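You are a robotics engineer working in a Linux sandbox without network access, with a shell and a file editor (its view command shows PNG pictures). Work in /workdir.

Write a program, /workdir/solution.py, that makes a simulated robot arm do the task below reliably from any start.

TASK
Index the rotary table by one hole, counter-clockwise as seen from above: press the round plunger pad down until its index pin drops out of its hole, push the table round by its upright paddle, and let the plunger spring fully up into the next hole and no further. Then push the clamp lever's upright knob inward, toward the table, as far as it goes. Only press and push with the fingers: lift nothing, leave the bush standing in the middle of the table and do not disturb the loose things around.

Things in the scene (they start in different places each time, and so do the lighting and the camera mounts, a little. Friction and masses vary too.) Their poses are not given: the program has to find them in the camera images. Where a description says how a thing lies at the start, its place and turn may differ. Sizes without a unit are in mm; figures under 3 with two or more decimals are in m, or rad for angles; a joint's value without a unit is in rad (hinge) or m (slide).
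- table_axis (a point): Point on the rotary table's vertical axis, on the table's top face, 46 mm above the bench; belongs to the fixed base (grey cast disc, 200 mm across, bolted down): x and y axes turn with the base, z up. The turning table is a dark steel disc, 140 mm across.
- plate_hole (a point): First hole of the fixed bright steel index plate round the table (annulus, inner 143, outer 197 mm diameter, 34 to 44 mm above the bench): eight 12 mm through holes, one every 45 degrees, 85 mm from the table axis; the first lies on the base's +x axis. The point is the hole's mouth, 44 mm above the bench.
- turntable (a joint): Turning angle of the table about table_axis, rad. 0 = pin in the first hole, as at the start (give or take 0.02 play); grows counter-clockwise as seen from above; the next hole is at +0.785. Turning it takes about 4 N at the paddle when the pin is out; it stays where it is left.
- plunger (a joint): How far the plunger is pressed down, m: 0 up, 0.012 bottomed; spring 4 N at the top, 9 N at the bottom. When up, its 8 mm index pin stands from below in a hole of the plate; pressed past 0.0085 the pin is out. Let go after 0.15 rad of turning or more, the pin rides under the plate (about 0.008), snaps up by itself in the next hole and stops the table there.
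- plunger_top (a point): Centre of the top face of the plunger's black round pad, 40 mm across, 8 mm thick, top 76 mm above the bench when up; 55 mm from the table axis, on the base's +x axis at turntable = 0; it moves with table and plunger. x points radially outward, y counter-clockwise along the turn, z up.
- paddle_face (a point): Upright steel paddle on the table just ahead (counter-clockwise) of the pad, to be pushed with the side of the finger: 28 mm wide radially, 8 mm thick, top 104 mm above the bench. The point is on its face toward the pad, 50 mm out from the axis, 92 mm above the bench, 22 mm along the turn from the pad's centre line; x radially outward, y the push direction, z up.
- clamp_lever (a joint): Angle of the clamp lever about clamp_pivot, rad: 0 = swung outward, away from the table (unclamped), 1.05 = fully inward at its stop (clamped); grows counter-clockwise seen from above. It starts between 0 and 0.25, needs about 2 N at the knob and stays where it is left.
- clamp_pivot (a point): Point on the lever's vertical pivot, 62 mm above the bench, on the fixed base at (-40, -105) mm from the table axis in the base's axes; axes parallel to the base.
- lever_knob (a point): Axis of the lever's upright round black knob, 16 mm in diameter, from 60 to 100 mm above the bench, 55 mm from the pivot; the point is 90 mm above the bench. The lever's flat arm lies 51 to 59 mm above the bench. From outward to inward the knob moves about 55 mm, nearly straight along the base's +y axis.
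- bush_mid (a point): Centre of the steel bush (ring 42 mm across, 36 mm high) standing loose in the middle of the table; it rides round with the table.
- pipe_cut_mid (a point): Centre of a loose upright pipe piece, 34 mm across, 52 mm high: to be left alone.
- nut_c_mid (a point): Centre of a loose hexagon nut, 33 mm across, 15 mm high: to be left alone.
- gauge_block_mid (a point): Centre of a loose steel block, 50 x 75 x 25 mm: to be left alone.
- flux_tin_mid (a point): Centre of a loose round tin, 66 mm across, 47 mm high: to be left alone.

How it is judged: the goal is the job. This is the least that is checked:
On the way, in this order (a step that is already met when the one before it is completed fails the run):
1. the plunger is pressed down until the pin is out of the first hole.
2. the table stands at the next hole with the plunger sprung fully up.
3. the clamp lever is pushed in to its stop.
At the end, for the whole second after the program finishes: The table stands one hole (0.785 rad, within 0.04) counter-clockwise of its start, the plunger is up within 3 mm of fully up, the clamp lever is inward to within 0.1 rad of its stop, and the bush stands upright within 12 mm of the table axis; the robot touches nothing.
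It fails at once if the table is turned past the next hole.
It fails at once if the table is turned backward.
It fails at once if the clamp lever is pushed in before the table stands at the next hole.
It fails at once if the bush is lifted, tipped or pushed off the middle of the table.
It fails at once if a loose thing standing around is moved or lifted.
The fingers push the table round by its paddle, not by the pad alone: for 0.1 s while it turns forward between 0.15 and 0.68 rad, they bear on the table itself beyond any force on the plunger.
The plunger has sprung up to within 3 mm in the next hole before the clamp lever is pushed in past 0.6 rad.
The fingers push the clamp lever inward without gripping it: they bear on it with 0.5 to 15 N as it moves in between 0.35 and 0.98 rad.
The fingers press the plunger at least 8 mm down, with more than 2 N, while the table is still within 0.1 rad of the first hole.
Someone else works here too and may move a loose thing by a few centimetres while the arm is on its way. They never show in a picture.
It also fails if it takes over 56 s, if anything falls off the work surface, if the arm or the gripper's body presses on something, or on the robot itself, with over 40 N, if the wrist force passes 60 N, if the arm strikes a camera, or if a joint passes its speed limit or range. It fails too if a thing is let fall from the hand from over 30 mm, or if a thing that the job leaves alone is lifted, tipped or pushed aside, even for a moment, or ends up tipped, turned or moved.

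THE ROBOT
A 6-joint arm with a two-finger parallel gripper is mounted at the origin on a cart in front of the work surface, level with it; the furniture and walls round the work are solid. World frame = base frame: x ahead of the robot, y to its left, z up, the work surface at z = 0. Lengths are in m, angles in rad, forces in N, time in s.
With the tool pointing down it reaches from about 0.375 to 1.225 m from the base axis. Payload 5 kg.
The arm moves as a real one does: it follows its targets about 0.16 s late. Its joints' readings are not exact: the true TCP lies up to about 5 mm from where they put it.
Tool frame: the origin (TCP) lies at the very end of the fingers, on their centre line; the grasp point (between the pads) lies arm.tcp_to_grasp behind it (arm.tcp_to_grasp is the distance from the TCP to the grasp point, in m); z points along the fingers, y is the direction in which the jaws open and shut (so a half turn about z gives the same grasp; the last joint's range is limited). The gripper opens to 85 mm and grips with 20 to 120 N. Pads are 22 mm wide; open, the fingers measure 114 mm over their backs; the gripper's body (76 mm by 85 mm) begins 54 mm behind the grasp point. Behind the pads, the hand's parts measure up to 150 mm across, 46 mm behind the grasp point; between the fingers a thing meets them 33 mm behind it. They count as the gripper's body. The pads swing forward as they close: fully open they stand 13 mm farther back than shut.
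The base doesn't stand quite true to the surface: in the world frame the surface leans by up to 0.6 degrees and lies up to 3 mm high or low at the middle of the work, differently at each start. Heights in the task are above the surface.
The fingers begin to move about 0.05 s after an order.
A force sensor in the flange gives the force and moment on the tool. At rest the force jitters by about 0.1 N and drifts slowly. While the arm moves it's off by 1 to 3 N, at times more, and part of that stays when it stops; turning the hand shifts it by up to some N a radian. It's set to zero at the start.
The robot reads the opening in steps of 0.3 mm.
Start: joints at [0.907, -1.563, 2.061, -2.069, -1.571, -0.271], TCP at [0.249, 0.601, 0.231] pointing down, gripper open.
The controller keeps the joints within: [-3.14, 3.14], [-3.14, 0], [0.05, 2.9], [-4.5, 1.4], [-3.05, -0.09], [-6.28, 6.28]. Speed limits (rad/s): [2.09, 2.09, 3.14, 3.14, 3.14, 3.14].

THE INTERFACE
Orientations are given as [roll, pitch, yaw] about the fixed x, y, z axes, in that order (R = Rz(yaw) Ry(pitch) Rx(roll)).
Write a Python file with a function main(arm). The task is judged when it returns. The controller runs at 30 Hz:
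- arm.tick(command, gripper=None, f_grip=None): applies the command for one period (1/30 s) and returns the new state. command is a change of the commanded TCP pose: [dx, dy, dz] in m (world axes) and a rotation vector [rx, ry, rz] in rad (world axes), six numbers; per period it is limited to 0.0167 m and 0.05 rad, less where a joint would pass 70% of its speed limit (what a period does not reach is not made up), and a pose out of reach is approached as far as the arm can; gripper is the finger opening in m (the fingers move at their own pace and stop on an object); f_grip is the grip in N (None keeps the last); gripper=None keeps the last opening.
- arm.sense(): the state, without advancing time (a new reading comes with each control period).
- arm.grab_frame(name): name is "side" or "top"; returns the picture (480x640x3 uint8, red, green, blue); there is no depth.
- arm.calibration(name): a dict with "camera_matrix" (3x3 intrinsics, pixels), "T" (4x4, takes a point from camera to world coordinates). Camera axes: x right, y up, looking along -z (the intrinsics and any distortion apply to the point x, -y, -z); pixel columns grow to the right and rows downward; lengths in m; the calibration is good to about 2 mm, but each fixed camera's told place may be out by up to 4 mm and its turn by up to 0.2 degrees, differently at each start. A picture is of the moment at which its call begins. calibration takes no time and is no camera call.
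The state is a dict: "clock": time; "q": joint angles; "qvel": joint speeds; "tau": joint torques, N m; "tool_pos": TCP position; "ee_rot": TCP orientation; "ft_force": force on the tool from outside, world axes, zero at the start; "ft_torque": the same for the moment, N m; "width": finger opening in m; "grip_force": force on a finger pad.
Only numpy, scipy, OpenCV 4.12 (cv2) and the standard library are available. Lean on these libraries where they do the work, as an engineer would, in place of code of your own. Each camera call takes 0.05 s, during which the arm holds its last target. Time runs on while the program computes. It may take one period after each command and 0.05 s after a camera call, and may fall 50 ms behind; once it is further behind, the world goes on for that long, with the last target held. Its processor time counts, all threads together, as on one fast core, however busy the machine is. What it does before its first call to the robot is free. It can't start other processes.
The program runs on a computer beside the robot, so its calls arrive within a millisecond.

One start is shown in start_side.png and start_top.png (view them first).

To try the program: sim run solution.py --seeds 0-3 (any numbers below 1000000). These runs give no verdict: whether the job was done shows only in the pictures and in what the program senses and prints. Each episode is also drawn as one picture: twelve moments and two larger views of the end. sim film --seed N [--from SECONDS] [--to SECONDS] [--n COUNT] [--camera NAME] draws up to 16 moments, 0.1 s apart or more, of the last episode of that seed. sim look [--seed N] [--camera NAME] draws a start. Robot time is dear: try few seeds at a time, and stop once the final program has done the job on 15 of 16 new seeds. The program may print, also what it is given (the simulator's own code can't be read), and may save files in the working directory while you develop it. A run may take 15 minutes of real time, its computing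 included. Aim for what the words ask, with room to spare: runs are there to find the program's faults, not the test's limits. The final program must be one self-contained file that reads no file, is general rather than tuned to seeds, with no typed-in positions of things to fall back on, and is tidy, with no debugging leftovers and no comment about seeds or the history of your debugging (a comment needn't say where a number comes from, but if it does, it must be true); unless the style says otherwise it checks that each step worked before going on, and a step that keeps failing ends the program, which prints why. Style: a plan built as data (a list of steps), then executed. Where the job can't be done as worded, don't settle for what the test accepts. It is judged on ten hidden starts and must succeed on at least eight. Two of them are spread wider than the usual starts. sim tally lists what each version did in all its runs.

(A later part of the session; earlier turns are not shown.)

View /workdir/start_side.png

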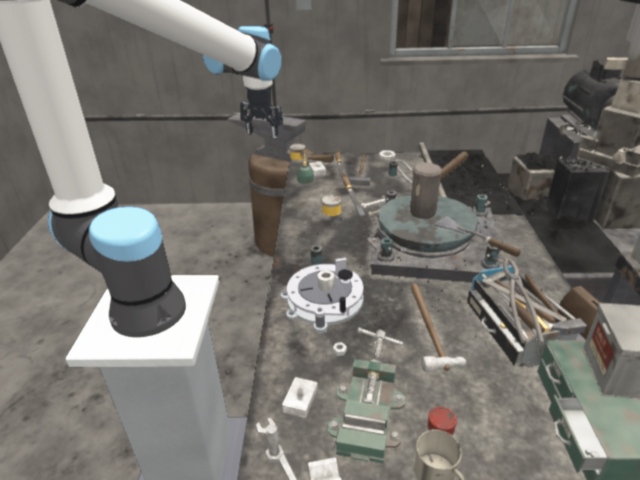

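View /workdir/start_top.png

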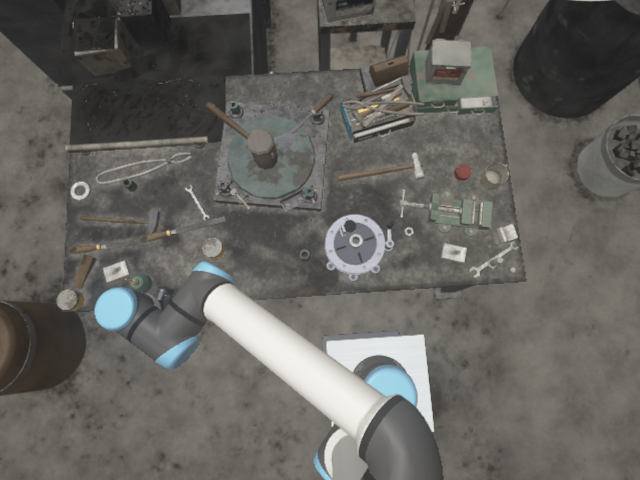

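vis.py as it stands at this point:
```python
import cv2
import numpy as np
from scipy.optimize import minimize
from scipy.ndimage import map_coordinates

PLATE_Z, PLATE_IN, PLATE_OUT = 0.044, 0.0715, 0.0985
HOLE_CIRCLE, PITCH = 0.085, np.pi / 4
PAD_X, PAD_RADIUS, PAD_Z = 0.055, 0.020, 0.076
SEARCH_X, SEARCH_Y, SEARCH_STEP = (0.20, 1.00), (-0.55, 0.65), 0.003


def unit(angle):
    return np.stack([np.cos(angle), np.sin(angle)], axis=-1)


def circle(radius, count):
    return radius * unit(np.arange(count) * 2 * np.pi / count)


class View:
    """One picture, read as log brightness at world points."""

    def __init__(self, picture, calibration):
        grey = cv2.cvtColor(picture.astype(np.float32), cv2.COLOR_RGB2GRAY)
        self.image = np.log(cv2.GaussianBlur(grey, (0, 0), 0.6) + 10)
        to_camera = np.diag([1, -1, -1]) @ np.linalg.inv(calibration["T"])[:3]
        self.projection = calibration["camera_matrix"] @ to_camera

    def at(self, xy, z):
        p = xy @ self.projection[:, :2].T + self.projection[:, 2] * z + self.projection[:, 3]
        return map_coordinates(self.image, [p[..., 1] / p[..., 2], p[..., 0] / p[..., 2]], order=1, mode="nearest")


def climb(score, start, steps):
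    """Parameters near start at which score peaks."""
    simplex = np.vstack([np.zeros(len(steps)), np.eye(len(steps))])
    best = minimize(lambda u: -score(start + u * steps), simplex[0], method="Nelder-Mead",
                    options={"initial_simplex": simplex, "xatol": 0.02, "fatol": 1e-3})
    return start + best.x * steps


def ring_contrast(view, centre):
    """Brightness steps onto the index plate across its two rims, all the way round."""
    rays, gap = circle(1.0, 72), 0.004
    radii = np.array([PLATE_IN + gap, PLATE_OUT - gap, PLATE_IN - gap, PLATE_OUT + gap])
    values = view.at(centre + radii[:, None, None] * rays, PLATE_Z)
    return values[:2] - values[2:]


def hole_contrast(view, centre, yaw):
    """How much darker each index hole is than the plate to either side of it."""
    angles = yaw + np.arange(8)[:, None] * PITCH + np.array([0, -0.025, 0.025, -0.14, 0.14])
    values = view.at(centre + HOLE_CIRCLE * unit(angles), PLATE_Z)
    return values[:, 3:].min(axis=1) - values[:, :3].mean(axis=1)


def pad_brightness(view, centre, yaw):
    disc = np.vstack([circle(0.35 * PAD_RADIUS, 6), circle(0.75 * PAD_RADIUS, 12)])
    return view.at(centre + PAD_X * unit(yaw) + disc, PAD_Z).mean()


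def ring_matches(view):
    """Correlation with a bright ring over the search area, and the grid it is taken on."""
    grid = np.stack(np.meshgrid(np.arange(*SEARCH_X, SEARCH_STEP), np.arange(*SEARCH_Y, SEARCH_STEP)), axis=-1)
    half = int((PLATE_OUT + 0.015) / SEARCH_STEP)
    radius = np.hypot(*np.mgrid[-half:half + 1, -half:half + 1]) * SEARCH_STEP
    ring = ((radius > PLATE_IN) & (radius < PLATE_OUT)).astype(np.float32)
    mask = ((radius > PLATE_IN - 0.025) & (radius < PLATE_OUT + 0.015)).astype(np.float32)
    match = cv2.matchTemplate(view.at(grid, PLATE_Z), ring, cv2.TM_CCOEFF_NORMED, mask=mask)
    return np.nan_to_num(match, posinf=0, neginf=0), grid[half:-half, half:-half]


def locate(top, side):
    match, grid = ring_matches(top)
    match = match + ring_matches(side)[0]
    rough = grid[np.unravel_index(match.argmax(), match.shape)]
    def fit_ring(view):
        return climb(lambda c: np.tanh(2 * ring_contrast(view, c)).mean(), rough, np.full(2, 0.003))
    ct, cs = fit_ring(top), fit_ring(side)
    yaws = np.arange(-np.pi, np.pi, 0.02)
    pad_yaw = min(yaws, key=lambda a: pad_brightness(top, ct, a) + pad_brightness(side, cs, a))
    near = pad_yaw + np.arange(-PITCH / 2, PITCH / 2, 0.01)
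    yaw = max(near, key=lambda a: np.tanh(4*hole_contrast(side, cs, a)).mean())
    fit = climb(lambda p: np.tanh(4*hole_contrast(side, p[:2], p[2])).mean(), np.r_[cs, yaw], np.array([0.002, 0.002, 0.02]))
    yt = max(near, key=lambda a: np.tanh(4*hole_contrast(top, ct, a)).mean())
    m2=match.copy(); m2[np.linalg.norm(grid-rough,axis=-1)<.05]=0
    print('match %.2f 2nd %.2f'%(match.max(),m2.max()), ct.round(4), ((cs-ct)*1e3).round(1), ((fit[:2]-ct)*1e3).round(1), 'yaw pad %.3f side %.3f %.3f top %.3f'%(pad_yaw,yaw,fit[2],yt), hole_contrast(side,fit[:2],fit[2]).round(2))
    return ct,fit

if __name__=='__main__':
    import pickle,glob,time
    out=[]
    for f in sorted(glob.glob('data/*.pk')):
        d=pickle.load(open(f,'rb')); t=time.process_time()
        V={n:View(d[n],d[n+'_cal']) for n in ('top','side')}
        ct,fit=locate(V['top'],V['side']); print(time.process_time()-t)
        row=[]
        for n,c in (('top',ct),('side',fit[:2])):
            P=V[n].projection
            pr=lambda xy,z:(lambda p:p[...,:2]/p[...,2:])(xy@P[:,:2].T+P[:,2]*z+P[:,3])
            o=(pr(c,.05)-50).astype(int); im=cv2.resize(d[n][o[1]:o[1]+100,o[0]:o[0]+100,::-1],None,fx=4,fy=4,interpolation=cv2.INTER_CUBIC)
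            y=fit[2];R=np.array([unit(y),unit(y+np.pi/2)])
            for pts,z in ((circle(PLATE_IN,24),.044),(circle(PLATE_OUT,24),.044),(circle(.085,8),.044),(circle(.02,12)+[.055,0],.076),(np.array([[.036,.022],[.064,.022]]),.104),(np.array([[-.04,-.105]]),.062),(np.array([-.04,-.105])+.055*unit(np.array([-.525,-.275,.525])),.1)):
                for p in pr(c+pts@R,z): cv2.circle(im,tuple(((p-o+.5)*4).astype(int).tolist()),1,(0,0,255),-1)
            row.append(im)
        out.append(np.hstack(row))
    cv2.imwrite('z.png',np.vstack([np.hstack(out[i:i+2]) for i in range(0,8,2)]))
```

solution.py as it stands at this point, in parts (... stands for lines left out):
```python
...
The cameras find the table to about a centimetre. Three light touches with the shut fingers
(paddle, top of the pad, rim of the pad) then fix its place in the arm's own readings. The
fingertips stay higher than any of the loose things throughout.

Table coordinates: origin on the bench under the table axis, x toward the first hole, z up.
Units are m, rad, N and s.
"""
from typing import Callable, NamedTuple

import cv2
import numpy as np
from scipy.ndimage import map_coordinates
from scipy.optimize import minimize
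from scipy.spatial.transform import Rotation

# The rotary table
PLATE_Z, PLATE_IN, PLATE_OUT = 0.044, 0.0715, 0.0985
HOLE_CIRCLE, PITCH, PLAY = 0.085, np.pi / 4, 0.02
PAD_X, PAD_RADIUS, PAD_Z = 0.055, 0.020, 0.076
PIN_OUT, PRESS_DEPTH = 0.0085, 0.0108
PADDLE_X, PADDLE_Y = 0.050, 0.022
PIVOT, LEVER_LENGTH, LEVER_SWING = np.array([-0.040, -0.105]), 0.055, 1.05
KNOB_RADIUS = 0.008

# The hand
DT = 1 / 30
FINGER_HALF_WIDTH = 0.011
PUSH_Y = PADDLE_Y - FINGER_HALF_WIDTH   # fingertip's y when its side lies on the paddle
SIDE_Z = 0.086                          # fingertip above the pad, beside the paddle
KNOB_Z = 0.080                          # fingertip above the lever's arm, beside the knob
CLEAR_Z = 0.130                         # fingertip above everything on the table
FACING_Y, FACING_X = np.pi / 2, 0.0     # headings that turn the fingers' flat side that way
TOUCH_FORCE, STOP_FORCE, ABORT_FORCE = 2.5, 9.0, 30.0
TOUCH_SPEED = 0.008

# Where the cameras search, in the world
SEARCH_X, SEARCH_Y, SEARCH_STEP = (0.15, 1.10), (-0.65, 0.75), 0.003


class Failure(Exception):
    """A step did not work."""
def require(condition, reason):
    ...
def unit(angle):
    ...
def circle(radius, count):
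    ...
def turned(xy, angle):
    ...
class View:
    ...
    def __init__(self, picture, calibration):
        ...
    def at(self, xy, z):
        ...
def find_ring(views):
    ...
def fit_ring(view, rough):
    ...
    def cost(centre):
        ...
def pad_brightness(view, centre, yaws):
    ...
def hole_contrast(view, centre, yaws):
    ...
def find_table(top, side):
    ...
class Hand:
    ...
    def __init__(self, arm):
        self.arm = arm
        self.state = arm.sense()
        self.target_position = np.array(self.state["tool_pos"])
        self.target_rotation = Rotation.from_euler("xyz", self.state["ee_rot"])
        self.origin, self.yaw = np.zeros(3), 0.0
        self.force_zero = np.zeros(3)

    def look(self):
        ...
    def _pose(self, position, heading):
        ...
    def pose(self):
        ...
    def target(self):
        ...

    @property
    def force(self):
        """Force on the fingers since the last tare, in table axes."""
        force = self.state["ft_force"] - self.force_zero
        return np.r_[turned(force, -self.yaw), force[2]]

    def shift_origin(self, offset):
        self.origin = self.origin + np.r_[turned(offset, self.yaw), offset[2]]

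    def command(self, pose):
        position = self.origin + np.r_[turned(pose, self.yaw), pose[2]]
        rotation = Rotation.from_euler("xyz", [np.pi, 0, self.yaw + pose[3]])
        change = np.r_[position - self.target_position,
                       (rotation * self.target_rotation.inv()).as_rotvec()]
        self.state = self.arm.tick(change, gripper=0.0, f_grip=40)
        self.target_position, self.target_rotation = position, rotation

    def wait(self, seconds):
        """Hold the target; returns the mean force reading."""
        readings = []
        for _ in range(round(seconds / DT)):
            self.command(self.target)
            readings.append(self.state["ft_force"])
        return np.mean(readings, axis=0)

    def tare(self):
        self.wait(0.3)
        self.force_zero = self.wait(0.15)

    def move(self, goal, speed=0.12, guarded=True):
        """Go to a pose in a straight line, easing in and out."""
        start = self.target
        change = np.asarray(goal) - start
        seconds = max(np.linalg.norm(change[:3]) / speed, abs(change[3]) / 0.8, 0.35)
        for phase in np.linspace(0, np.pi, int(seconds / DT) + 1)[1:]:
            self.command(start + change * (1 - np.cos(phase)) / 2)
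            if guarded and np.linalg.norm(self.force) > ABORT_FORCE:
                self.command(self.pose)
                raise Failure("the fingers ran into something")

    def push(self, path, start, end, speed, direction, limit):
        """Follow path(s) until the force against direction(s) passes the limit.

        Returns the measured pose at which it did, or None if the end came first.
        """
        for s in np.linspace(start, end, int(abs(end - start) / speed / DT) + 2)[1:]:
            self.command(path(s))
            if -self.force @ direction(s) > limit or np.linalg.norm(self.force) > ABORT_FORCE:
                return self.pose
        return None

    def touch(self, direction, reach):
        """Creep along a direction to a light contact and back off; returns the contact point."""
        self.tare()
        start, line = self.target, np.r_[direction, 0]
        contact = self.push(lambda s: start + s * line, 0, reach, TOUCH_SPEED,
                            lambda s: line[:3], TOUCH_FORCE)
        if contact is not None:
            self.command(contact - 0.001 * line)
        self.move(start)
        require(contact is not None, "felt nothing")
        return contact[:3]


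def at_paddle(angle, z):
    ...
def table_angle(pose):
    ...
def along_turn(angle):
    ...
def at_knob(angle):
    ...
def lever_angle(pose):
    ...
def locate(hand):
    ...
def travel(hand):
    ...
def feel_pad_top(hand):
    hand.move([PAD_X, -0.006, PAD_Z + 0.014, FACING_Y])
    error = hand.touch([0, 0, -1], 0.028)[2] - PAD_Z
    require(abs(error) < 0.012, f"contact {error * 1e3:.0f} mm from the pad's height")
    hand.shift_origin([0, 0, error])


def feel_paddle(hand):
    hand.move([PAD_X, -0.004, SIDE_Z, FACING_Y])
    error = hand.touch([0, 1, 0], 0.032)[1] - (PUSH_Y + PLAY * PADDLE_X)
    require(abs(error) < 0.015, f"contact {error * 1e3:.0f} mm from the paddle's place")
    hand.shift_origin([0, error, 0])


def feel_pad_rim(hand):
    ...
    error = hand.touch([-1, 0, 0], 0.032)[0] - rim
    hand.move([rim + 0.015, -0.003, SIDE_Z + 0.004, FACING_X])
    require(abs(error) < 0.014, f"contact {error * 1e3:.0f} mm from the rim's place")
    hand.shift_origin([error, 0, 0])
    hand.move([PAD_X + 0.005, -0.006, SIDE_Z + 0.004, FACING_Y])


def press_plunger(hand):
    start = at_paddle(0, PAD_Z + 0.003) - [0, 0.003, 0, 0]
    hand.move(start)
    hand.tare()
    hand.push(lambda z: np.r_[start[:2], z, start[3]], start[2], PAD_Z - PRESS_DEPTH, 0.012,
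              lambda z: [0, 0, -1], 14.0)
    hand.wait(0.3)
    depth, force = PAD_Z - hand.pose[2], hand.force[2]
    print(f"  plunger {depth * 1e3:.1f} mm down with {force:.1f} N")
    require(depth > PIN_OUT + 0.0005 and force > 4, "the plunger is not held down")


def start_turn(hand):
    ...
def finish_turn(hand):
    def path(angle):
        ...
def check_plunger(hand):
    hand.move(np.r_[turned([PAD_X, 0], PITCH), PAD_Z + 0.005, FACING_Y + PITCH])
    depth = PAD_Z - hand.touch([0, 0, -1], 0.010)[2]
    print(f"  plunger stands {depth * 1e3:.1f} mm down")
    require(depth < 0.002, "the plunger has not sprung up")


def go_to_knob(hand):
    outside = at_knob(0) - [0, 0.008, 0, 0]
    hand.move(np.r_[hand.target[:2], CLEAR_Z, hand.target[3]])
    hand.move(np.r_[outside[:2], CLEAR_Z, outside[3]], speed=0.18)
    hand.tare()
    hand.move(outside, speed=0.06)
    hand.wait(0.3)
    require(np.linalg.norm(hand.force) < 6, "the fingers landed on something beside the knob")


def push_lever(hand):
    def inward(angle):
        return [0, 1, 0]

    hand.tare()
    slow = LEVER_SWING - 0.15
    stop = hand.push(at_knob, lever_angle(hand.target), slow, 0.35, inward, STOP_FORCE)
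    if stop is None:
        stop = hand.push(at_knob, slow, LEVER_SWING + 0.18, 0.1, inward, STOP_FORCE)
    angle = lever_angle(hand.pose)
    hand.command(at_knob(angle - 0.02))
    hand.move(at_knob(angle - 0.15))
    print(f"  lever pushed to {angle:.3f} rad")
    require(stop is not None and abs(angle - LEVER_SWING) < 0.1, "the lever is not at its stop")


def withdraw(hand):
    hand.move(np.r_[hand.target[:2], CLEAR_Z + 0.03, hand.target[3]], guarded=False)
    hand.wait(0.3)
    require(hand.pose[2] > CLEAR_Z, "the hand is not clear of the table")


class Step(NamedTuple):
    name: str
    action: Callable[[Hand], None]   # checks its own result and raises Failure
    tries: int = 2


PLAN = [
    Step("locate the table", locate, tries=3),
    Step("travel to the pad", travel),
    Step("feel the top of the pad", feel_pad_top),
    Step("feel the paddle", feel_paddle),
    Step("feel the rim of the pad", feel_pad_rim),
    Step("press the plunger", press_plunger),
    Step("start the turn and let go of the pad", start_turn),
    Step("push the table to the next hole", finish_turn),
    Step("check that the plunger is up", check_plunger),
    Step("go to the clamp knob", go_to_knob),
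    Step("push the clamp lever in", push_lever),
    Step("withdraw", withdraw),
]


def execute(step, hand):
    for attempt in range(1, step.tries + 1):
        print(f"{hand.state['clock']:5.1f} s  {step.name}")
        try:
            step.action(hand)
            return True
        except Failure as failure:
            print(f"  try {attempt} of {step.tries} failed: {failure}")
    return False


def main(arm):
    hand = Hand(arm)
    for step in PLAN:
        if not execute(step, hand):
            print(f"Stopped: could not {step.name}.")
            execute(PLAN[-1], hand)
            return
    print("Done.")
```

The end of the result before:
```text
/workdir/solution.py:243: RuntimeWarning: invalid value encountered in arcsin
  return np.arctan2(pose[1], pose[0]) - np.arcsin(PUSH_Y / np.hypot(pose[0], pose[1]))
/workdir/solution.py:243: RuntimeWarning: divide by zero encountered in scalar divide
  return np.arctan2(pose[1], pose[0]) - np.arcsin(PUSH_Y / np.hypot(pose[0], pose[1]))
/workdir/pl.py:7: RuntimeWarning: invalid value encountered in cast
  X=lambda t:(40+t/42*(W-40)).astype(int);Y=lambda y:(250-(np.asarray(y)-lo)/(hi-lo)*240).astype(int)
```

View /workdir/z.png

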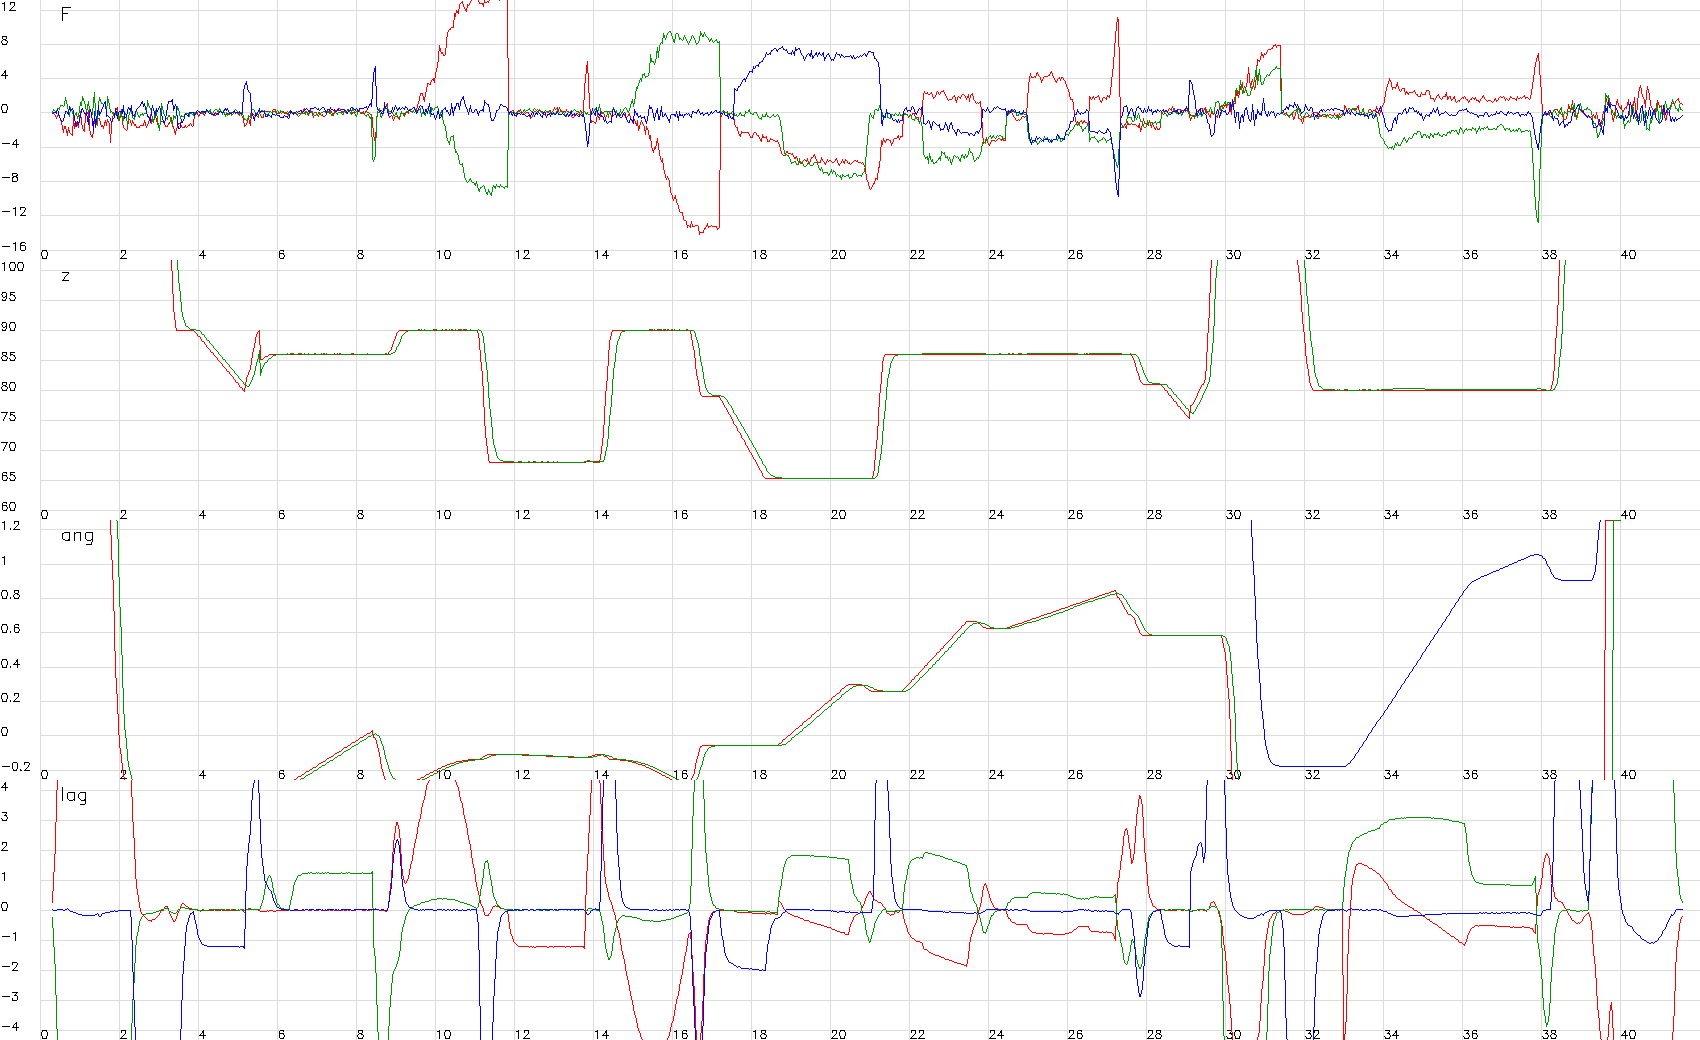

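```bash
cd /workdir; python3 - <<'E'
s=open('solution.py').read()
def rep(a,b):
    global s
    assert s.count(a)==1,a
    s=s.replace(a,b)
def between(a,b,new):
    global s
    i=s.index(a); j=s.index(b,i) if b else len(s)
    s=s[:i]+new+s[j:]
rep("from typing import Callable, NamedTuple\n","from collections import deque\nfrom typing import Callable, NamedTuple\n")
rep("HOLE_CIRCLE, PITCH, PLAY = 0.085, np.pi / 4, 0.02","HOLE_CIRCLE, PITCH = 0.085, np.pi / 4")
rep("PIN_OUT, PRESS_DEPTH = 0.0085, 0.0108\n","PIN_OUT, RELEASE_ANGLE = 0.0085, 0.25\n")
rep("TOUCH_FORCE, STOP_FORCE, ABORT_FORCE = 2.5, 9.0, 30.0\nTOUCH_SPEED = 0.008\n","TOUCH_FORCE, TOUCH_SPEED = 2.5, 0.008\nJOLT_FORCE, JOLT_PERIODS = 18.0, 6      # a change this large and this quick is a collision\n")
rep("        self.force_zero = np.zeros(3)\n","        self.force_zero = np.zeros(3)\n        self.recent_forces = deque([self.state[\"ft_force\"]], maxlen=JOLT_PERIODS)\n")
rep("    def shift_origin(","""    @property
    def jolted(self):
        return np.linalg.norm(self.recent_forces[-1] - self.recent_forces[0]) > JOLT_FORCE

    def shift_origin(""")
rep("        self.target_position, self.target_rotation = position, rotation\n","        self.target_position, self.target_rotation = position, rotation\n        self.recent_forces.append(self.state[\"ft_force\"])\n")
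rep("""    def tare(self):
        self.wait(0.3)
        self.force_zero = self.wait(0.15)
""","""    def tare(self):
        \"\"\"Come to rest, zero the force, and drop any motion the controller did not carry out.\"\"\"
        self.wait(0.3)
        self.force_zero = self.wait(0.15)
        if np.linalg.norm(self.state["tool_pos"] - self.target_position) > 0.002:
            self.target_position = np.array(self.state["tool_pos"])
""")
rep("if guarded and np.linalg.norm(self.force) > ABORT_FORCE:","if guarded and self.jolted:")
rep("""            if -self.force @ direction(s) > limit or np.linalg.norm(self.force) > ABORT_FORCE:
                return self.pose
""","""            if -self.force @ direction(s) > limit or self.jolted:
                contact = self.pose
                self.command(contact)
                return contact
""")
rep("Returns the measured pose at which it did, or None if the end came first.","Stops and returns the measured pose at which it did, or None if the end came first.")
rep("""        if contact is not None:
            self.command(contact - 0.001 * line)
""","")
rep("PAD_Z + 0.014, FACING_Y])\n    error = hand.touch([0, 0, -1], 0.028)","PAD_Z + 0.016, FACING_Y])\n    error = hand.touch([0, 0, -1], 0.030)")
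rep("[1] - (PUSH_Y + PLAY * PADDLE_X)","[1] - PUSH_Y")
between("def press_plunger","def go_to_knob",'''def press_plunger(hand, depth):
    """Slide down along the paddle's face onto the pad."""
    hand.move(at_paddle(0, PAD_Z + 0.003))
    hand.tare()
    hand.push(lambda z: at_paddle(0, z), PAD_Z + 0.003, PAD_Z - depth, 0.012,
              lambda z: [0, 0, -1], 16.0)
    hand.wait(0.3)
    reached, force = PAD_Z - hand.pose[2], hand.force[2]
    print(f"  plunger {reached * 1e3:.1f} mm down with {force:.1f} N")
    require(reached > PIN_OUT + 0.001 and force > 4, "the plunger is not held down")


def start_turn(hand):
    """Turn until the pin is under the plate, then rise straight off the pad.

    Any step backward while on the pad would drag the table back by friction.
    """
    z = hand.target[2]
    blocked = hand.push(lambda a: at_paddle(a, z), table_angle(hand.target), RELEASE_ANGLE, 0.2,
                        along_turn, 20.0)
    require(blocked is None, "the table does not turn")
    hand.wait(0.2)
    hand.move(at_paddle(RELEASE_ANGLE, SIDE_Z), speed=0.04)


def push_paddle(hand, start, end, speed, limit):
    """Push the table between two angles with the fingers off the pad; returns the angle reached."""
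    hand.move(at_paddle(start - 0.04, SIDE_Z))
    hand.tare()
    hand.push(lambda a: at_paddle(a, SIDE_Z), start - 0.04, end, speed, along_turn, limit)
    hand.wait(0.3)
    return table_angle(hand.pose)


def carry_on_turn(hand):
    goal = PITCH - 0.12
    angle = push_paddle(hand, table_angle(hand.target), goal, 0.25, 18.0)
    require(angle > goal - 0.03, f"the table sticks at {angle:.2f} rad")


def seat_pin(hand, aim):
    """Creep on to the hole, then feel the pad: it is up only if the pin has gone in."""
    angle = push_paddle(hand, PITCH - 0.12, aim, 0.08, 11.0)
    hand.move(np.r_[turned([PAD_X, 0], PITCH), SIDE_Z, FACING_Y + PITCH])
    hand.move(np.r_[hand.target[:2], PAD_Z + 0.004, hand.target[3]])
    depth = PAD_Z - hand.touch([0, 0, -1], 0.014)[2]
    print(f"  table pushed to {angle:.3f} rad, plunger {depth * 1e3:.1f} mm down")
    require(depth < 0.002, "the plunger has not sprung up")
    require(abs(angle - PITCH) < 0.1, "the table is not at the next hole")


''')
between("def go_to_knob","def withdraw",'''def go_to_knob(hand):
    outside = at_knob(0) - [0, 0.008, 0, 0]
    hand.move(np.r_[hand.target[:2], CLEAR_Z, hand.target[3]])
    hand.move(np.r_[outside[:2], CLEAR_Z, outside[3]], speed=0.18)
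    hand.tare()
    blocked = hand.push(lambda z: np.r_[outside[:2], z, outside[3]], CLEAR_Z, KNOB_Z, 0.04,
                        lambda z: [0, 0, -1], 7.0)
    require(blocked is None, "the fingers landed on something beside the knob")


def push_lever(hand, stop_force):
    def inward(angle):
        return [0, 1, 0]

    hand.tare()
    near_stop = LEVER_SWING - 0.15
    stop = hand.push(at_knob, lever_angle(hand.target), near_stop, 0.35, inward, stop_force + 3)
    if stop is None:
        stop = hand.push(at_knob, near_stop, LEVER_SWING + 0.18, 0.1, inward, stop_force)
    angle = lever_angle(hand.pose)
    hand.move(at_knob(angle - 0.15))
    print(f"  lever pushed to {angle:.3f} rad")
    require(stop is not None and abs(angle - LEVER_SWING) < 0.07, "the lever is not at its stop")


''')
between("class Step(","def main",'''class Step(NamedTuple):
    name: str
    action: Callable            # checks its own result and raises Failure
    tries: tuple = ({}, {})     # the action's arguments for each try


PLAN = [
    Step("locate the table", locate),
    Step("travel to the pad", travel),
    Step("feel the top of the pad", feel_pad_top),
    Step("feel the paddle", feel_paddle),
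    Step("feel the rim of the pad", feel_pad_rim),
    Step("press the plunger", press_plunger, ({"depth": 0.011}, {"depth": 0.012})),
    Step("start the turn and let go of the pad", start_turn),
    Step("push the table on by its paddle", carry_on_turn),
    Step("seat the pin in the next hole", seat_pin,
         ({"aim": PITCH}, {"aim": PITCH + 0.035}, {"aim": PITCH + 0.07})),
    Step("go to the clamp knob", go_to_knob),
    Step("push the clamp lever in", push_lever, ({"stop_force": 7.0}, {"stop_force": 10.0})),
    Step("withdraw", withdraw),
]


def execute(step, hand):
    for number, arguments in enumerate(step.tries, 1):
        print(f"{hand.state['clock']:5.1f} s  {step.name}")
        try:
            step.action(hand, **arguments)
            return True
        except Failure as failure:
            print(f"  try {number} of {len(step.tries)} failed: {failure}")
    return False


''')
rep("""    hand.move(np.r_[hand.target[:2], CLEAR_Z + 0.03, hand.target[3]], guarded=False)""","""    x, y, z, heading = hand.target
    hand.move([x, y, max(z, CLEAR_Z + 0.03), heading], guarded=False)""")
open('solution.py','w').write(s)
E
cat solution.py tail.txt > dev.py; rm logs/*; sim run dev.py --seeds 1-3 | grep -v ' s  [a-v]'
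cat > pl2.py <<'E'
import pickle,sys,glob,numpy as np,cv2,solution as S,warnings
warnings.simplefilter('ignore')
rows=[]
for f in sys.argv[1:]:
    d=pickle.load(open(f,'rb'));L=d['L'];A=np.array([l[1] for l in L]);N=np.array([l[0] for l in L])
    def panel(x,ys,x0,x1,xs,name,W=560):
        lo,hi=-8,16
        im=np.full((260,W,3),255,np.uint8)
        X=lambda t:(30+(np.asarray(t)-x0)/(x1-x0)*(W-40)).astype(int);Y=lambda y:(250-(np.asarray(y)-lo)/(hi-lo)*240).astype(int)
        for g in np.arange(lo,hi+1,4): cv2.line(im,(30,int(Y(g))),(W,int(Y(g))),(220,)*3);cv2.putText(im,'%g'%g,(0,int(Y(g))),0,.4,(0,0,0))
        for g in np.arange(x0,x1,xs): cv2.line(im,(int(X(g)),0),(int(X(g)),260),(220,)*3);cv2.putText(im,'%g'%round(g,2),(int(X(g)),258),0,.4,(0,0,0))
        for y,c in zip(ys,[(0,0,255),(255,0,0),(0,150,0)]): cv2.polylines(im,[np.c_[X(x),Y(y)].astype(np.int32)],False,c)
        cv2.putText(im,name,(60,20),0,.5,(0,0,0));return im
    B=A[[n.startswith(('press','start','push the table','seat')) for n in N]]
    a=np.array([S.table_angle(p) for p in B[:,5:9]]); ft=-np.array([b[9:12]@S.along_turn(x) for b,x in zip(B,a)])
    C=A[N=='push the clamp lever in']; la=np.array([S.lever_angle(p) for p in C[:,5:9]])
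    rows.append(np.hstack([panel(a,[ft,B[:,11]],-.05,.9,.1,f+' table Ft,Fz',900),panel(la,[-C[:,10],C[:,11],np.linalg.norm(C[:,9:12],axis=1)],-.2,1.2,.1,'lever',700)]))
cv2.imwrite('z.png',np.vstack(rows))
E
python3 pl2.py logs/*
```

View /workdir/z.png

```text
seed 1: ran (41.91 s, 0.07 s of it while the program computed)
  peaks (forces smoothed over 0.04 s; joint_speed as a share of its limit): {'wrist_N': 13.94, 'joint_speed': 0.42}
  printed:
       shift [0.  0.  1.9]
       shift [ 0.  -0.4  0. ]
       shift [1.3 0.  0. ]
      plunger 10.7 mm down with 12.0 N
      table pushed to 0.781 rad, plunger -0.2 mm down
      lever pushed to 1.048 rad
     37.5 s  withdraw
    Done.
    origin [0.4407 0.2958 0.0019] -0.17029173528851427
    logs/440_295.pk
seed 2: ran (42.48 s, 0.12 s of it while the program computed)
  peaks (forces smoothed over 0.04 s; joint_speed as a share of its limit): {'wrist_N': 17.53, 'joint_speed': 0.44}
  printed:
       shift [0.  0.  2.2]
       shift [ 0.  -1.5  0. ]
       shift [-0.7  0.   0. ]
      plunger 10.6 mm down with 15.9 N
      table pushed to 0.782 rad, plunger -0.3 mm down
      lever pushed to 1.043 rad
     37.9 s  withdraw
    Done.
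    origin [0.4446 0.2147 0.0022] -0.03429173528851415
    logs/444_214.pk
seed 3: ran (44.36 s, 0.06 s of it while the program computed)
  peaks (forces smoothed over 0.04 s; joint_speed as a share of its limit): {'wrist_N': 13.92, 'joint_speed': 0.48}
  printed:
       shift [0.  0.  0.5]
       shift [0.  4.9 0. ]
       shift [1.8 0.  0. ]
      plunger 10.7 mm down with 7.8 N
      table pushed to 0.781 rad, plunger 0.3 mm down
      lever pushed to 1.040 rad
     39.2 s  withdraw
    Done.
    origin [0.4904 0.0599 0.0005] 0.17370826471148604
    logs/490_59.pk
seed 1 drawn, picture: /workdir/pics/film_12_1.png
seed 2 drawn, picture: /workdir/pics/film_12_2.png
seed 3 drawn, picture: /workdir/pics/film_12_3.png
3 run
```

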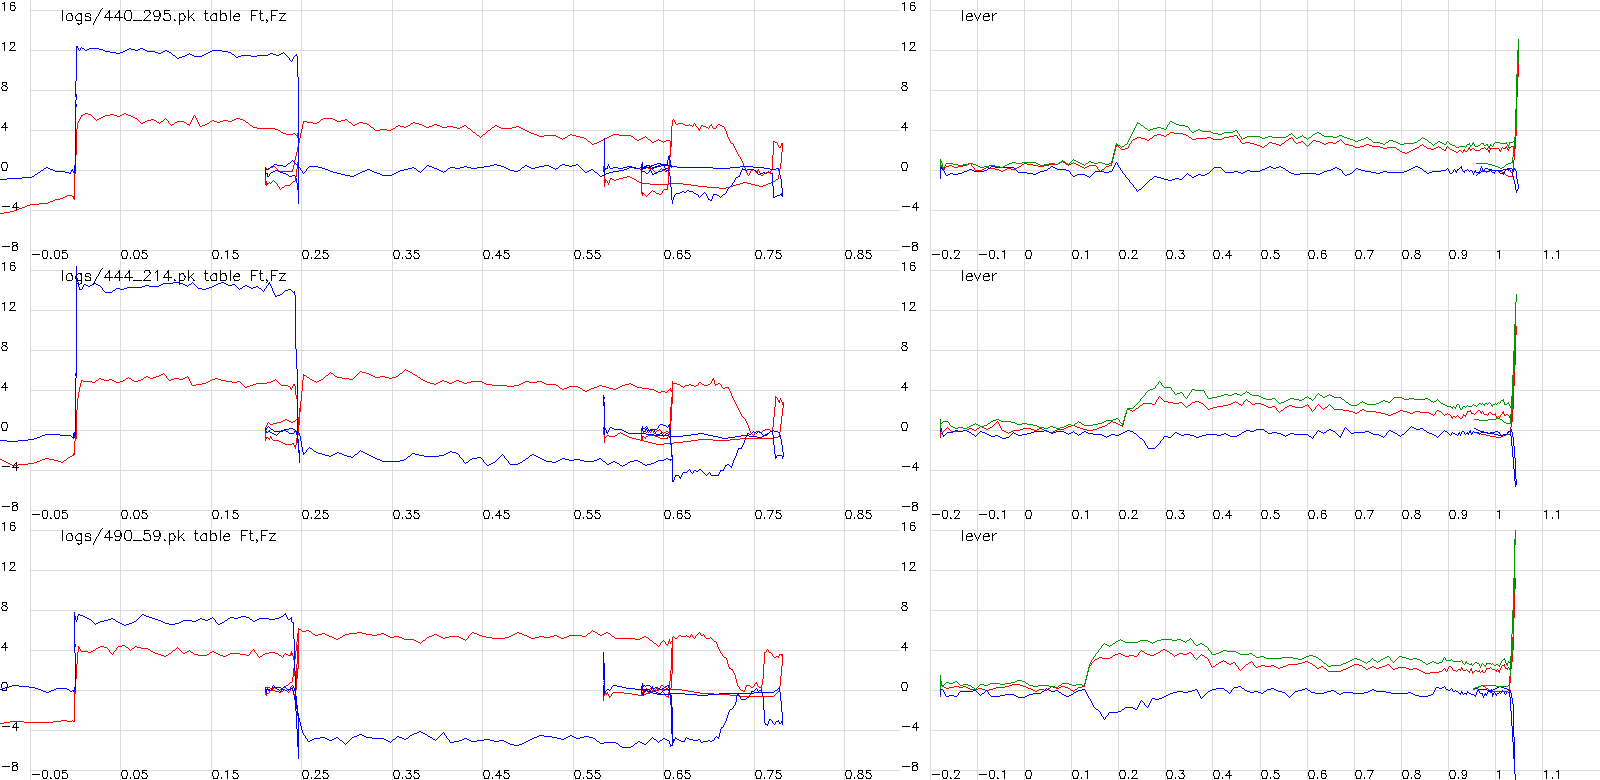

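```bash
cd /workdir; cat > chk.py <<'E'
import pickle,sys,numpy as np,cv2,solution as S
out=[]
for f in sys.argv[1:]:
    d=pickle.load(open(f,'rb'))
    V0=[S.View(d[n],d[n+'_cal']) for n in('top','side')];V1=[S.View(d[n+'_end'],d[n+'_cal']) for n in('top','side')]
    c=S.fit_ring(V0[0],d['origin'][:2]); y0=d['yaw']
    # turn of the table from the slot pattern, start against end
    r=np.arange(.034,.062,.002)[:,None,None]; a=y0+np.arange(1.3,5.0,.01)
    p0=V0[0].at(c+r*S.unit(a),.046).mean(0)
    ts=np.arange(.5,1.1,.002); t=max(ts,key=lambda t:np.corrcoef(p0,V1[0].at(c+r*S.unit(a+t),.046).mean(0))[0,1])
    g=np.stack(np.meshgrid(np.arange(-.015,.015,.0005),np.arange(-.015,.015,.0005)),-1).reshape(-1,2)
    b=[g[V[0].at(c+g[:,None]+S.circle(.016,24),.082).mean(1).argmax()] for V in (V0,V1)]
    print(f,'turn %.3f'%t,'bush mm',np.round(np.linalg.norm(b,axis=1)*1e3,1))
    row=[]
    for n,V in zip(('top','side'),V0):
        p=V.projection@np.r_[c,.05,1];o=(p[:2]/p[2]-50).astype(int)
        row.append(cv2.resize(d[n+'_end'][o[1]:o[1]+100,o[0]:o[0]+100,::-1],None,fx=2.6,fy=2.6,interpolation=cv2.INTER_CUBIC))
    out.append(np.hstack(row))
while len(out)%3: out.append(out[0]*0)
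cv2.imwrite('z.png',np.vstack([np.hstack(out[i:i+3]) for i in range(0,len(out),3)]))
E
python3 chk.py logs/*
python3 - <<'E'
import pickle,glob,numpy as np
np.set_printoptions(precision=1,suppress=True,linewidth=200)
for f in sorted(glob.glob('logs/*')):
    L=pickle.load(open(f,'rb'))['L'];A=np.array([l[1] for l in L if l[0].startswith('press')])[-45::2]
    print(f);print(np.c_[76-A[:,7]*1e3,A[:,9:12]].T)
    A=np.array([l[1] for l in L if l[0].startswith('feel the top')]);i=A[:,7].argmin();print(np.c_[A[:,7]*1e3,A[:,11]][i-8:i+4].T)
E
```

View /workdir/z.png

```text
logs/440_295.pk turn 0.782 bush mm [2.1 1.5]
logs/444_214.pk turn 0.778 bush mm [1.1 1.1]
logs/490_59.pk turn 0.780 bush mm [3.  3.2]
logs/440_295.pk
[[-3.  -3.  -2.8 -2.3 -1.6 -0.8 -0.1  0.7  1.4  2.2  3.   3.8  4.6  5.4  6.2  7.   7.8  8.6  9.4 10.1 10.5 10.7 10.7]
 [10.6  0.1 -0.   0.   0.1 -0.2 -0.8 -1.3 -1.8 -1.8 -1.7 -2.2 -2.4 -2.2 -2.4 -2.5 -2.6 -2.8 -3.3 -3.5 -3.4 -4.1 -5.4]
 [ 2.8  0.1 -0.2 -0.1 -0.   0.  -0.3 -0.3 -0.7 -0.3 -0.6 -0.9 -0.8 -0.9 -1.4 -1.3 -1.6 -1.8 -1.5 -1.7 -1.6 -2.4 -3.3]
 [-0.3  0.  -0.1  0.3 -0.3  0.1  3.1  3.1  3.9  4.4  4.6  5.   5.1  5.6  6.   6.6  6.3  7.2  7.6  7.3  7.4 10.4 12. ]]
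[[79.2 78.9 78.6 78.4 78.1 77.9 77.6 77.4 77.4 77.6 78.  78.6]
 [-0.   0.3  0.2  0.1  0.5  3.2  3.6  3.   2.9  3.   2.3 -0.7]]
logs/444_214.pk
[[-3.  -3.  -2.8 -2.2 -1.6 -0.8 -0.1  0.7  1.5  2.2  3.   3.8  4.6  5.4  6.2  7.   7.8  8.5  9.3 10.  10.5 10.6 10.6]
 [ 2.8  0.2  0.1 -0.4 -0.1 -0.2 -1.1 -1.2 -1.3 -1.3 -1.6 -1.4 -1.7 -2.2 -2.3 -2.6 -2.6 -2.6 -2.6 -2.5 -3.  -6.9 -7.8]
 [ 2.3 -0.2 -0.2  0.   0.1 -0.3  0.1 -0.3  0.  -0.2  0.3  0.3 -0.1  0.5  0.8  0.5  0.4  0.4  0.7  0.6  0.6 -0.3 -0.9]
 [-0.5  0.1  0.   0.   0.3  0.3  3.6  4.   4.1  4.5  5.2  5.1  5.5  5.8  5.5  6.2  6.6  6.8  7.2  7.2  7.5 14.3 15.9]]
[[79.4 79.2 78.9 78.6 78.4 78.2 77.9 77.7 77.7 77.8 78.2 78.8]
 [-0.3  0.1 -0.2  0.2  1.   2.8  3.   2.9  2.6  2.7  1.8 -0.7]]
logs/490_59.pk
[[-3.  -3.  -2.8 -2.3 -1.6 -0.8 -0.   0.7  1.4  2.2  3.   3.8  4.6  5.4  6.2  6.9  7.7  8.5  9.3 10.  10.4 10.6 10.7]
 [-1.  -0.   0.1  0.  -0.2 -0.4 -0.5 -1.5 -1.5 -1.7 -1.2 -1.5 -1.8 -1.6 -1.5 -1.5 -2.1 -1.9 -2.2 -2.  -2.2 -2.4 -2.3]
 [ 3.1  0.  -0.2 -0.4 -0.1 -0.3 -0.2  0.2  0.1  0.5  0.2  0.5  0.6  0.9  0.3  0.9  1.1  1.5  1.7  1.2  1.2  1.2  1.3]
 [-0.1  0.3  0.3  0.4  0.2  0.2  2.1  3.8  3.9  4.2  4.4  5.1  5.5  5.8  6.1  6.2  7.   7.1  7.2  7.   7.5  7.6  7.8]]
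[[77.8 77.6 77.3 77.  76.8 76.5 76.3 76.1 76.1 76.2 76.7 77.3]
 [ 0.   0.   0.  -0.2 -0.3  2.5  3.1  2.8  2.6  2.5  0.2 -0.5]]
```

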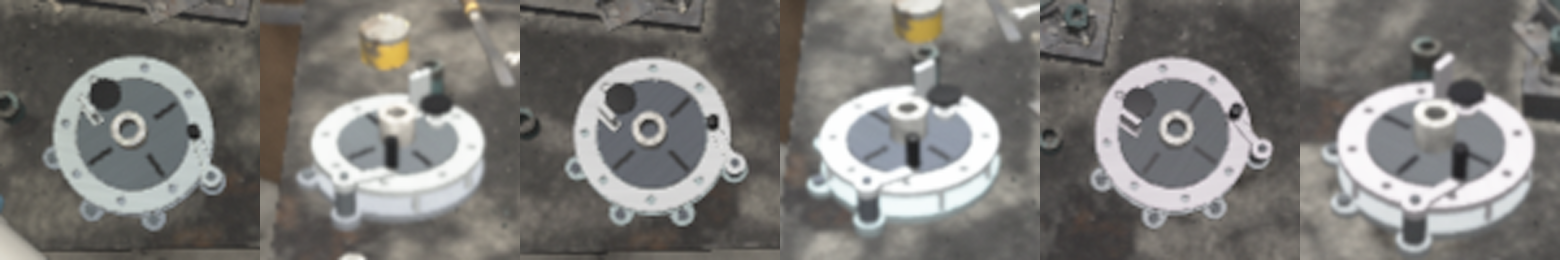

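```bash
cd /workdir; python3 - <<'E'
s=open('solution.py').read()
def rep(a,b):
    global s
    assert s.count(a)==1,a
    s=s.replace(a,b)
rep('({"depth": 0.011}, {"depth": 0.012})','({"depth": 0.0104}, {"depth": 0.0118})')
rep("TOUCH_FORCE, TOUCH_SPEED = 2.5,","TOUCH_FORCE, TOUCH_SPEED = 2.2,")
rep("reached > PIN_OUT + 0.001 and","reached > PIN_OUT + 0.0005 and")
rep("near_stop = LEVER_SWING - 0.15","near_stop = LEVER_SWING - 0.10")
rep("LEVER_SWING + 0.18, 0.1, inward","LEVER_SWING + 0.15, 0.06, inward")
rep('{"stop_force": 7.0}, {"stop_force": 10.0}','{"stop_force": 6.0}, {"stop_force": 9.0}')
rep("stop_force + 3","stop_force + 4")
open('solution.py','w').write(s)
E
cat > st.py <<'E'
import pickle,glob,numpy as np,cv2,solution as S
rng=np.random.default_rng(0)
for f in sorted(glob.glob('data/*.pk')):
    d=pickle.load(open(f,'rb')); V=[S.View(d[n],d[n+'_cal']) for n in('top','side')]
    c,y=S.find_table(*V); cs=[S.fit_ring(v,c) for v in V]
    ya=y+np.arange(-np.pi,np.pi,.02); pb=sum(S.pad_brightness(v,k,ya) for v,k in zip(V,cs))
    o=['match %.2f padmargin %.2f'%(S.find_ring(V)[1],pb[abs(ya-y)>.5].min()-pb.min())]
    for mode in('dim','glare','occ','cam'):
        im={n:d[n].astype(float) for n in('top','side')};cal={n:{k:v.copy() for k,v in d[n+'_cal'].items()} for n in im}
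        if mode=='dim': im={n:v*.45+rng.normal(0,2,v.shape) for n,v in im.items()}
        if mode=='glare': im={n:v*1.35 for n,v in im.items()}
        if mode=='occ':
            p=V[0].projection@np.r_[c,.044,1];p=p[:2]/p[2];Y,X=np.mgrid[:480,:640];t=(-(X-p[0])*.65+(Y-p[1])*.76)
            im['top'][(t>5)&(t<55)]=215
        if mode=='cam': cal['side']['T'][1,3]+=np.sign(cs[1][1]-cs[0][1])*.009
        try:
            c2,y2=S.find_table(*[S.View(np.clip(im[n],0,255).astype(np.uint8),cal[n]) for n in('top','side')]);o.append('%s %.1fmm %.3f'%(mode,np.linalg.norm(c2-c)*1e3,y2-y))
        except S.Failure as e:o.append(mode+' '+str(e))
    print(' | '.join(o))
E
python3 st.py; cat solution.py tail.txt > dev.py; rm logs/*; sim run dev.py --seeds 4-7 | grep -v ' s  [a-v]'; python3 chk.py logs/*
python3 - <<'E'
import pickle,glob,numpy as np
for f in sorted(glob.glob('logs/*')):
    L=pickle.load(open(f,'rb'))['L'];o=[]
    for n,k,sg in(('feel the top of the pad',2,-1),('feel the paddle',1,1),('feel the rim of the pad',0,-1)):
        A=np.array([l[1] for l in L if l[0]==n]);v=np.r_[0,np.diff(A[:,1+k])]*30*sg
        i=np.where((abs(v-.008)<.0003)&(abs(np.roll(v,1)-.008)<.0003))[0];o.append((-sg*A[i[:-3],9+k]).max().round(2))
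    print(f,'largest reading before contact',o)
E
```

View /workdir/z.png

```text
match 0.64 padmargin 1.02 | dim 0.1mm 0.000 | glare 0.9mm -0.008 | occ 1.1mm 0.008 | cam 2.3mm 0.000
match 0.63 padmargin 0.80 | dim 0.1mm 0.000 | glare 1.3mm -0.004 | occ 0.4mm 0.008 | cam 2.3mm 0.000
match 0.64 padmargin 0.80 | dim 0.0mm -0.004 | glare 0.3mm 0.000 | occ 0.9mm 0.000 | cam 2.2mm 0.000
match 0.59 padmargin 0.97 | dim 0.1mm 0.000 | glare 1.1mm 0.004 | occ 0.7mm 0.004 | cam 2.3mm 0.000
match 0.66 padmargin 0.57 | dim 0.1mm 0.000 | glare 1.0mm 0.000 | occ 0.5mm 0.012 | cam 2.2mm 0.000
match 0.68 padmargin 0.72 | dim 0.0mm -0.004 | glare 0.5mm 0.000 | occ 0.7mm -0.008 | cam 2.3mm 0.000
match 0.59 padmargin 0.70 | dim 0.0mm -0.012 | glare 0.5mm -0.008 | occ 0.4mm -0.016 | cam 2.2mm 0.000
match 0.67 padmargin 0.50 | dim 0.1mm -0.004 | glare 0.7mm 0.000 | occ 0.5mm 0.012 | cam 2.3mm 0.000
seed 4: ran (42.1 s, 0.07 s of it while the program computed)
  peaks (forces smoothed over 0.04 s; joint_speed as a share of its limit): {'wrist_N': 9.07, 'joint_speed': 0.44}
  printed:
       shift [0. 0. 5.]
       shift [0.  0.3 0. ]
       shift [4.2 0.  0. ]
      plunger 10.2 mm down with 7.0 N
      table pushed to 0.781 rad, plunger 0.0 mm down
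      lever pushed to 1.036 rad
     37.4 s  withdraw
    Done.
    origin [0.4716 0.1952 0.005 ] -0.10229173528851421
    logs/471_195.pk
seed 5: ran (41.8 s, 0.07 s of it while the program computed)
  peaks (forces smoothed over 0.04 s; joint_speed as a share of its limit): {'wrist_N': 8.98, 'joint_speed': 0.44}
  printed:
       shift [0.  0.  2.7]
       shift [0.  1.1 0. ]
       shift [2. 0. 0.]
      plunger 10.1 mm down with 7.2 N
      table pushed to 0.781 rad, plunger -0.5 mm down
      lever pushed to 1.031 rad
     37.4 s  withdraw
    Done.
    origin [0.4299 0.2976 0.0027] 0.025708264711485906
    logs/429_297.pk
seed 6: ran (41.93 s, 0.07 s of it while the program computed)
  peaks (forces smoothed over 0.04 s; joint_speed as a share of its limit): {'wrist_N': 10.54, 'joint_speed': 0.53}
  printed:
       shift [0.  0.  4.8]
       shift [0.  0.3 0. ]
       shift [-0.9  0.   0. ]
      plunger 10.2 mm down with 7.4 N
      table pushed to 0.781 rad, plunger -0.3 mm down
      lever pushed to 1.024 rad
     37.5 s  withdraw
    Done.
    origin [0.4425 0.2687 0.0048] 0.29770826471148615
    logs/442_268.pk
seed 7: ran (42.03 s, 0.07 s of it while the program computed)
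  peaks (forces smoothed over 0.04 s; joint_speed as a share of its limit): {'wrist_N': 8.44, 'joint_speed': 0.43}
  printed:
       shift [0.  0.  4.8]
       shift [0.  0.1 0. ]
       shift [3.1 0.  0. ]
      plunger 10.1 mm down with 7.7 N
      table pushed to 0.782 rad, plunger -0.3 mm down
      lever pushed to 1.051 rad
     37.5 s  withdraw
    Done.
    origin [0.4618 0.2517 0.0048] -0.16229173528851426
    logs/461_251.pk
seed 4 drawn, picture: /workdir/pics/film_16_4.png
seed 5 drawn, picture: /workdir/pics/film_16_5.png
seed 6 drawn, picture: /workdir/pics/film_16_6.png
seed 7 drawn, picture: /workdir/pics/film_16_7.png
4 run
logs/429_297.pk turn 0.766 bush mm [3.4 3.4]
logs/442_268.pk turn 0.780 bush mm [2.5 2. ]
logs/461_251.pk turn 0.778 bush mm [2.5 3. ]
logs/471_195.pk turn 0.780 bush mm [1.1 1.5]
logs/429_297.pk largest reading before contact [np.float64(0.35), np.float64(0.85), np.float64(0.99)]
logs/442_268.pk largest reading before contact [np.float64(0.35), np.float64(0.6), np.float64(0.86)]
logs/461_251.pk largest reading before contact [np.float64(0.5), np.float64(0.62), np.float64(0.44)]
logs/471_195.pk largest reading before contact [np.float64(0.38), np.float64(0.36), np.float64(0.48)]
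```

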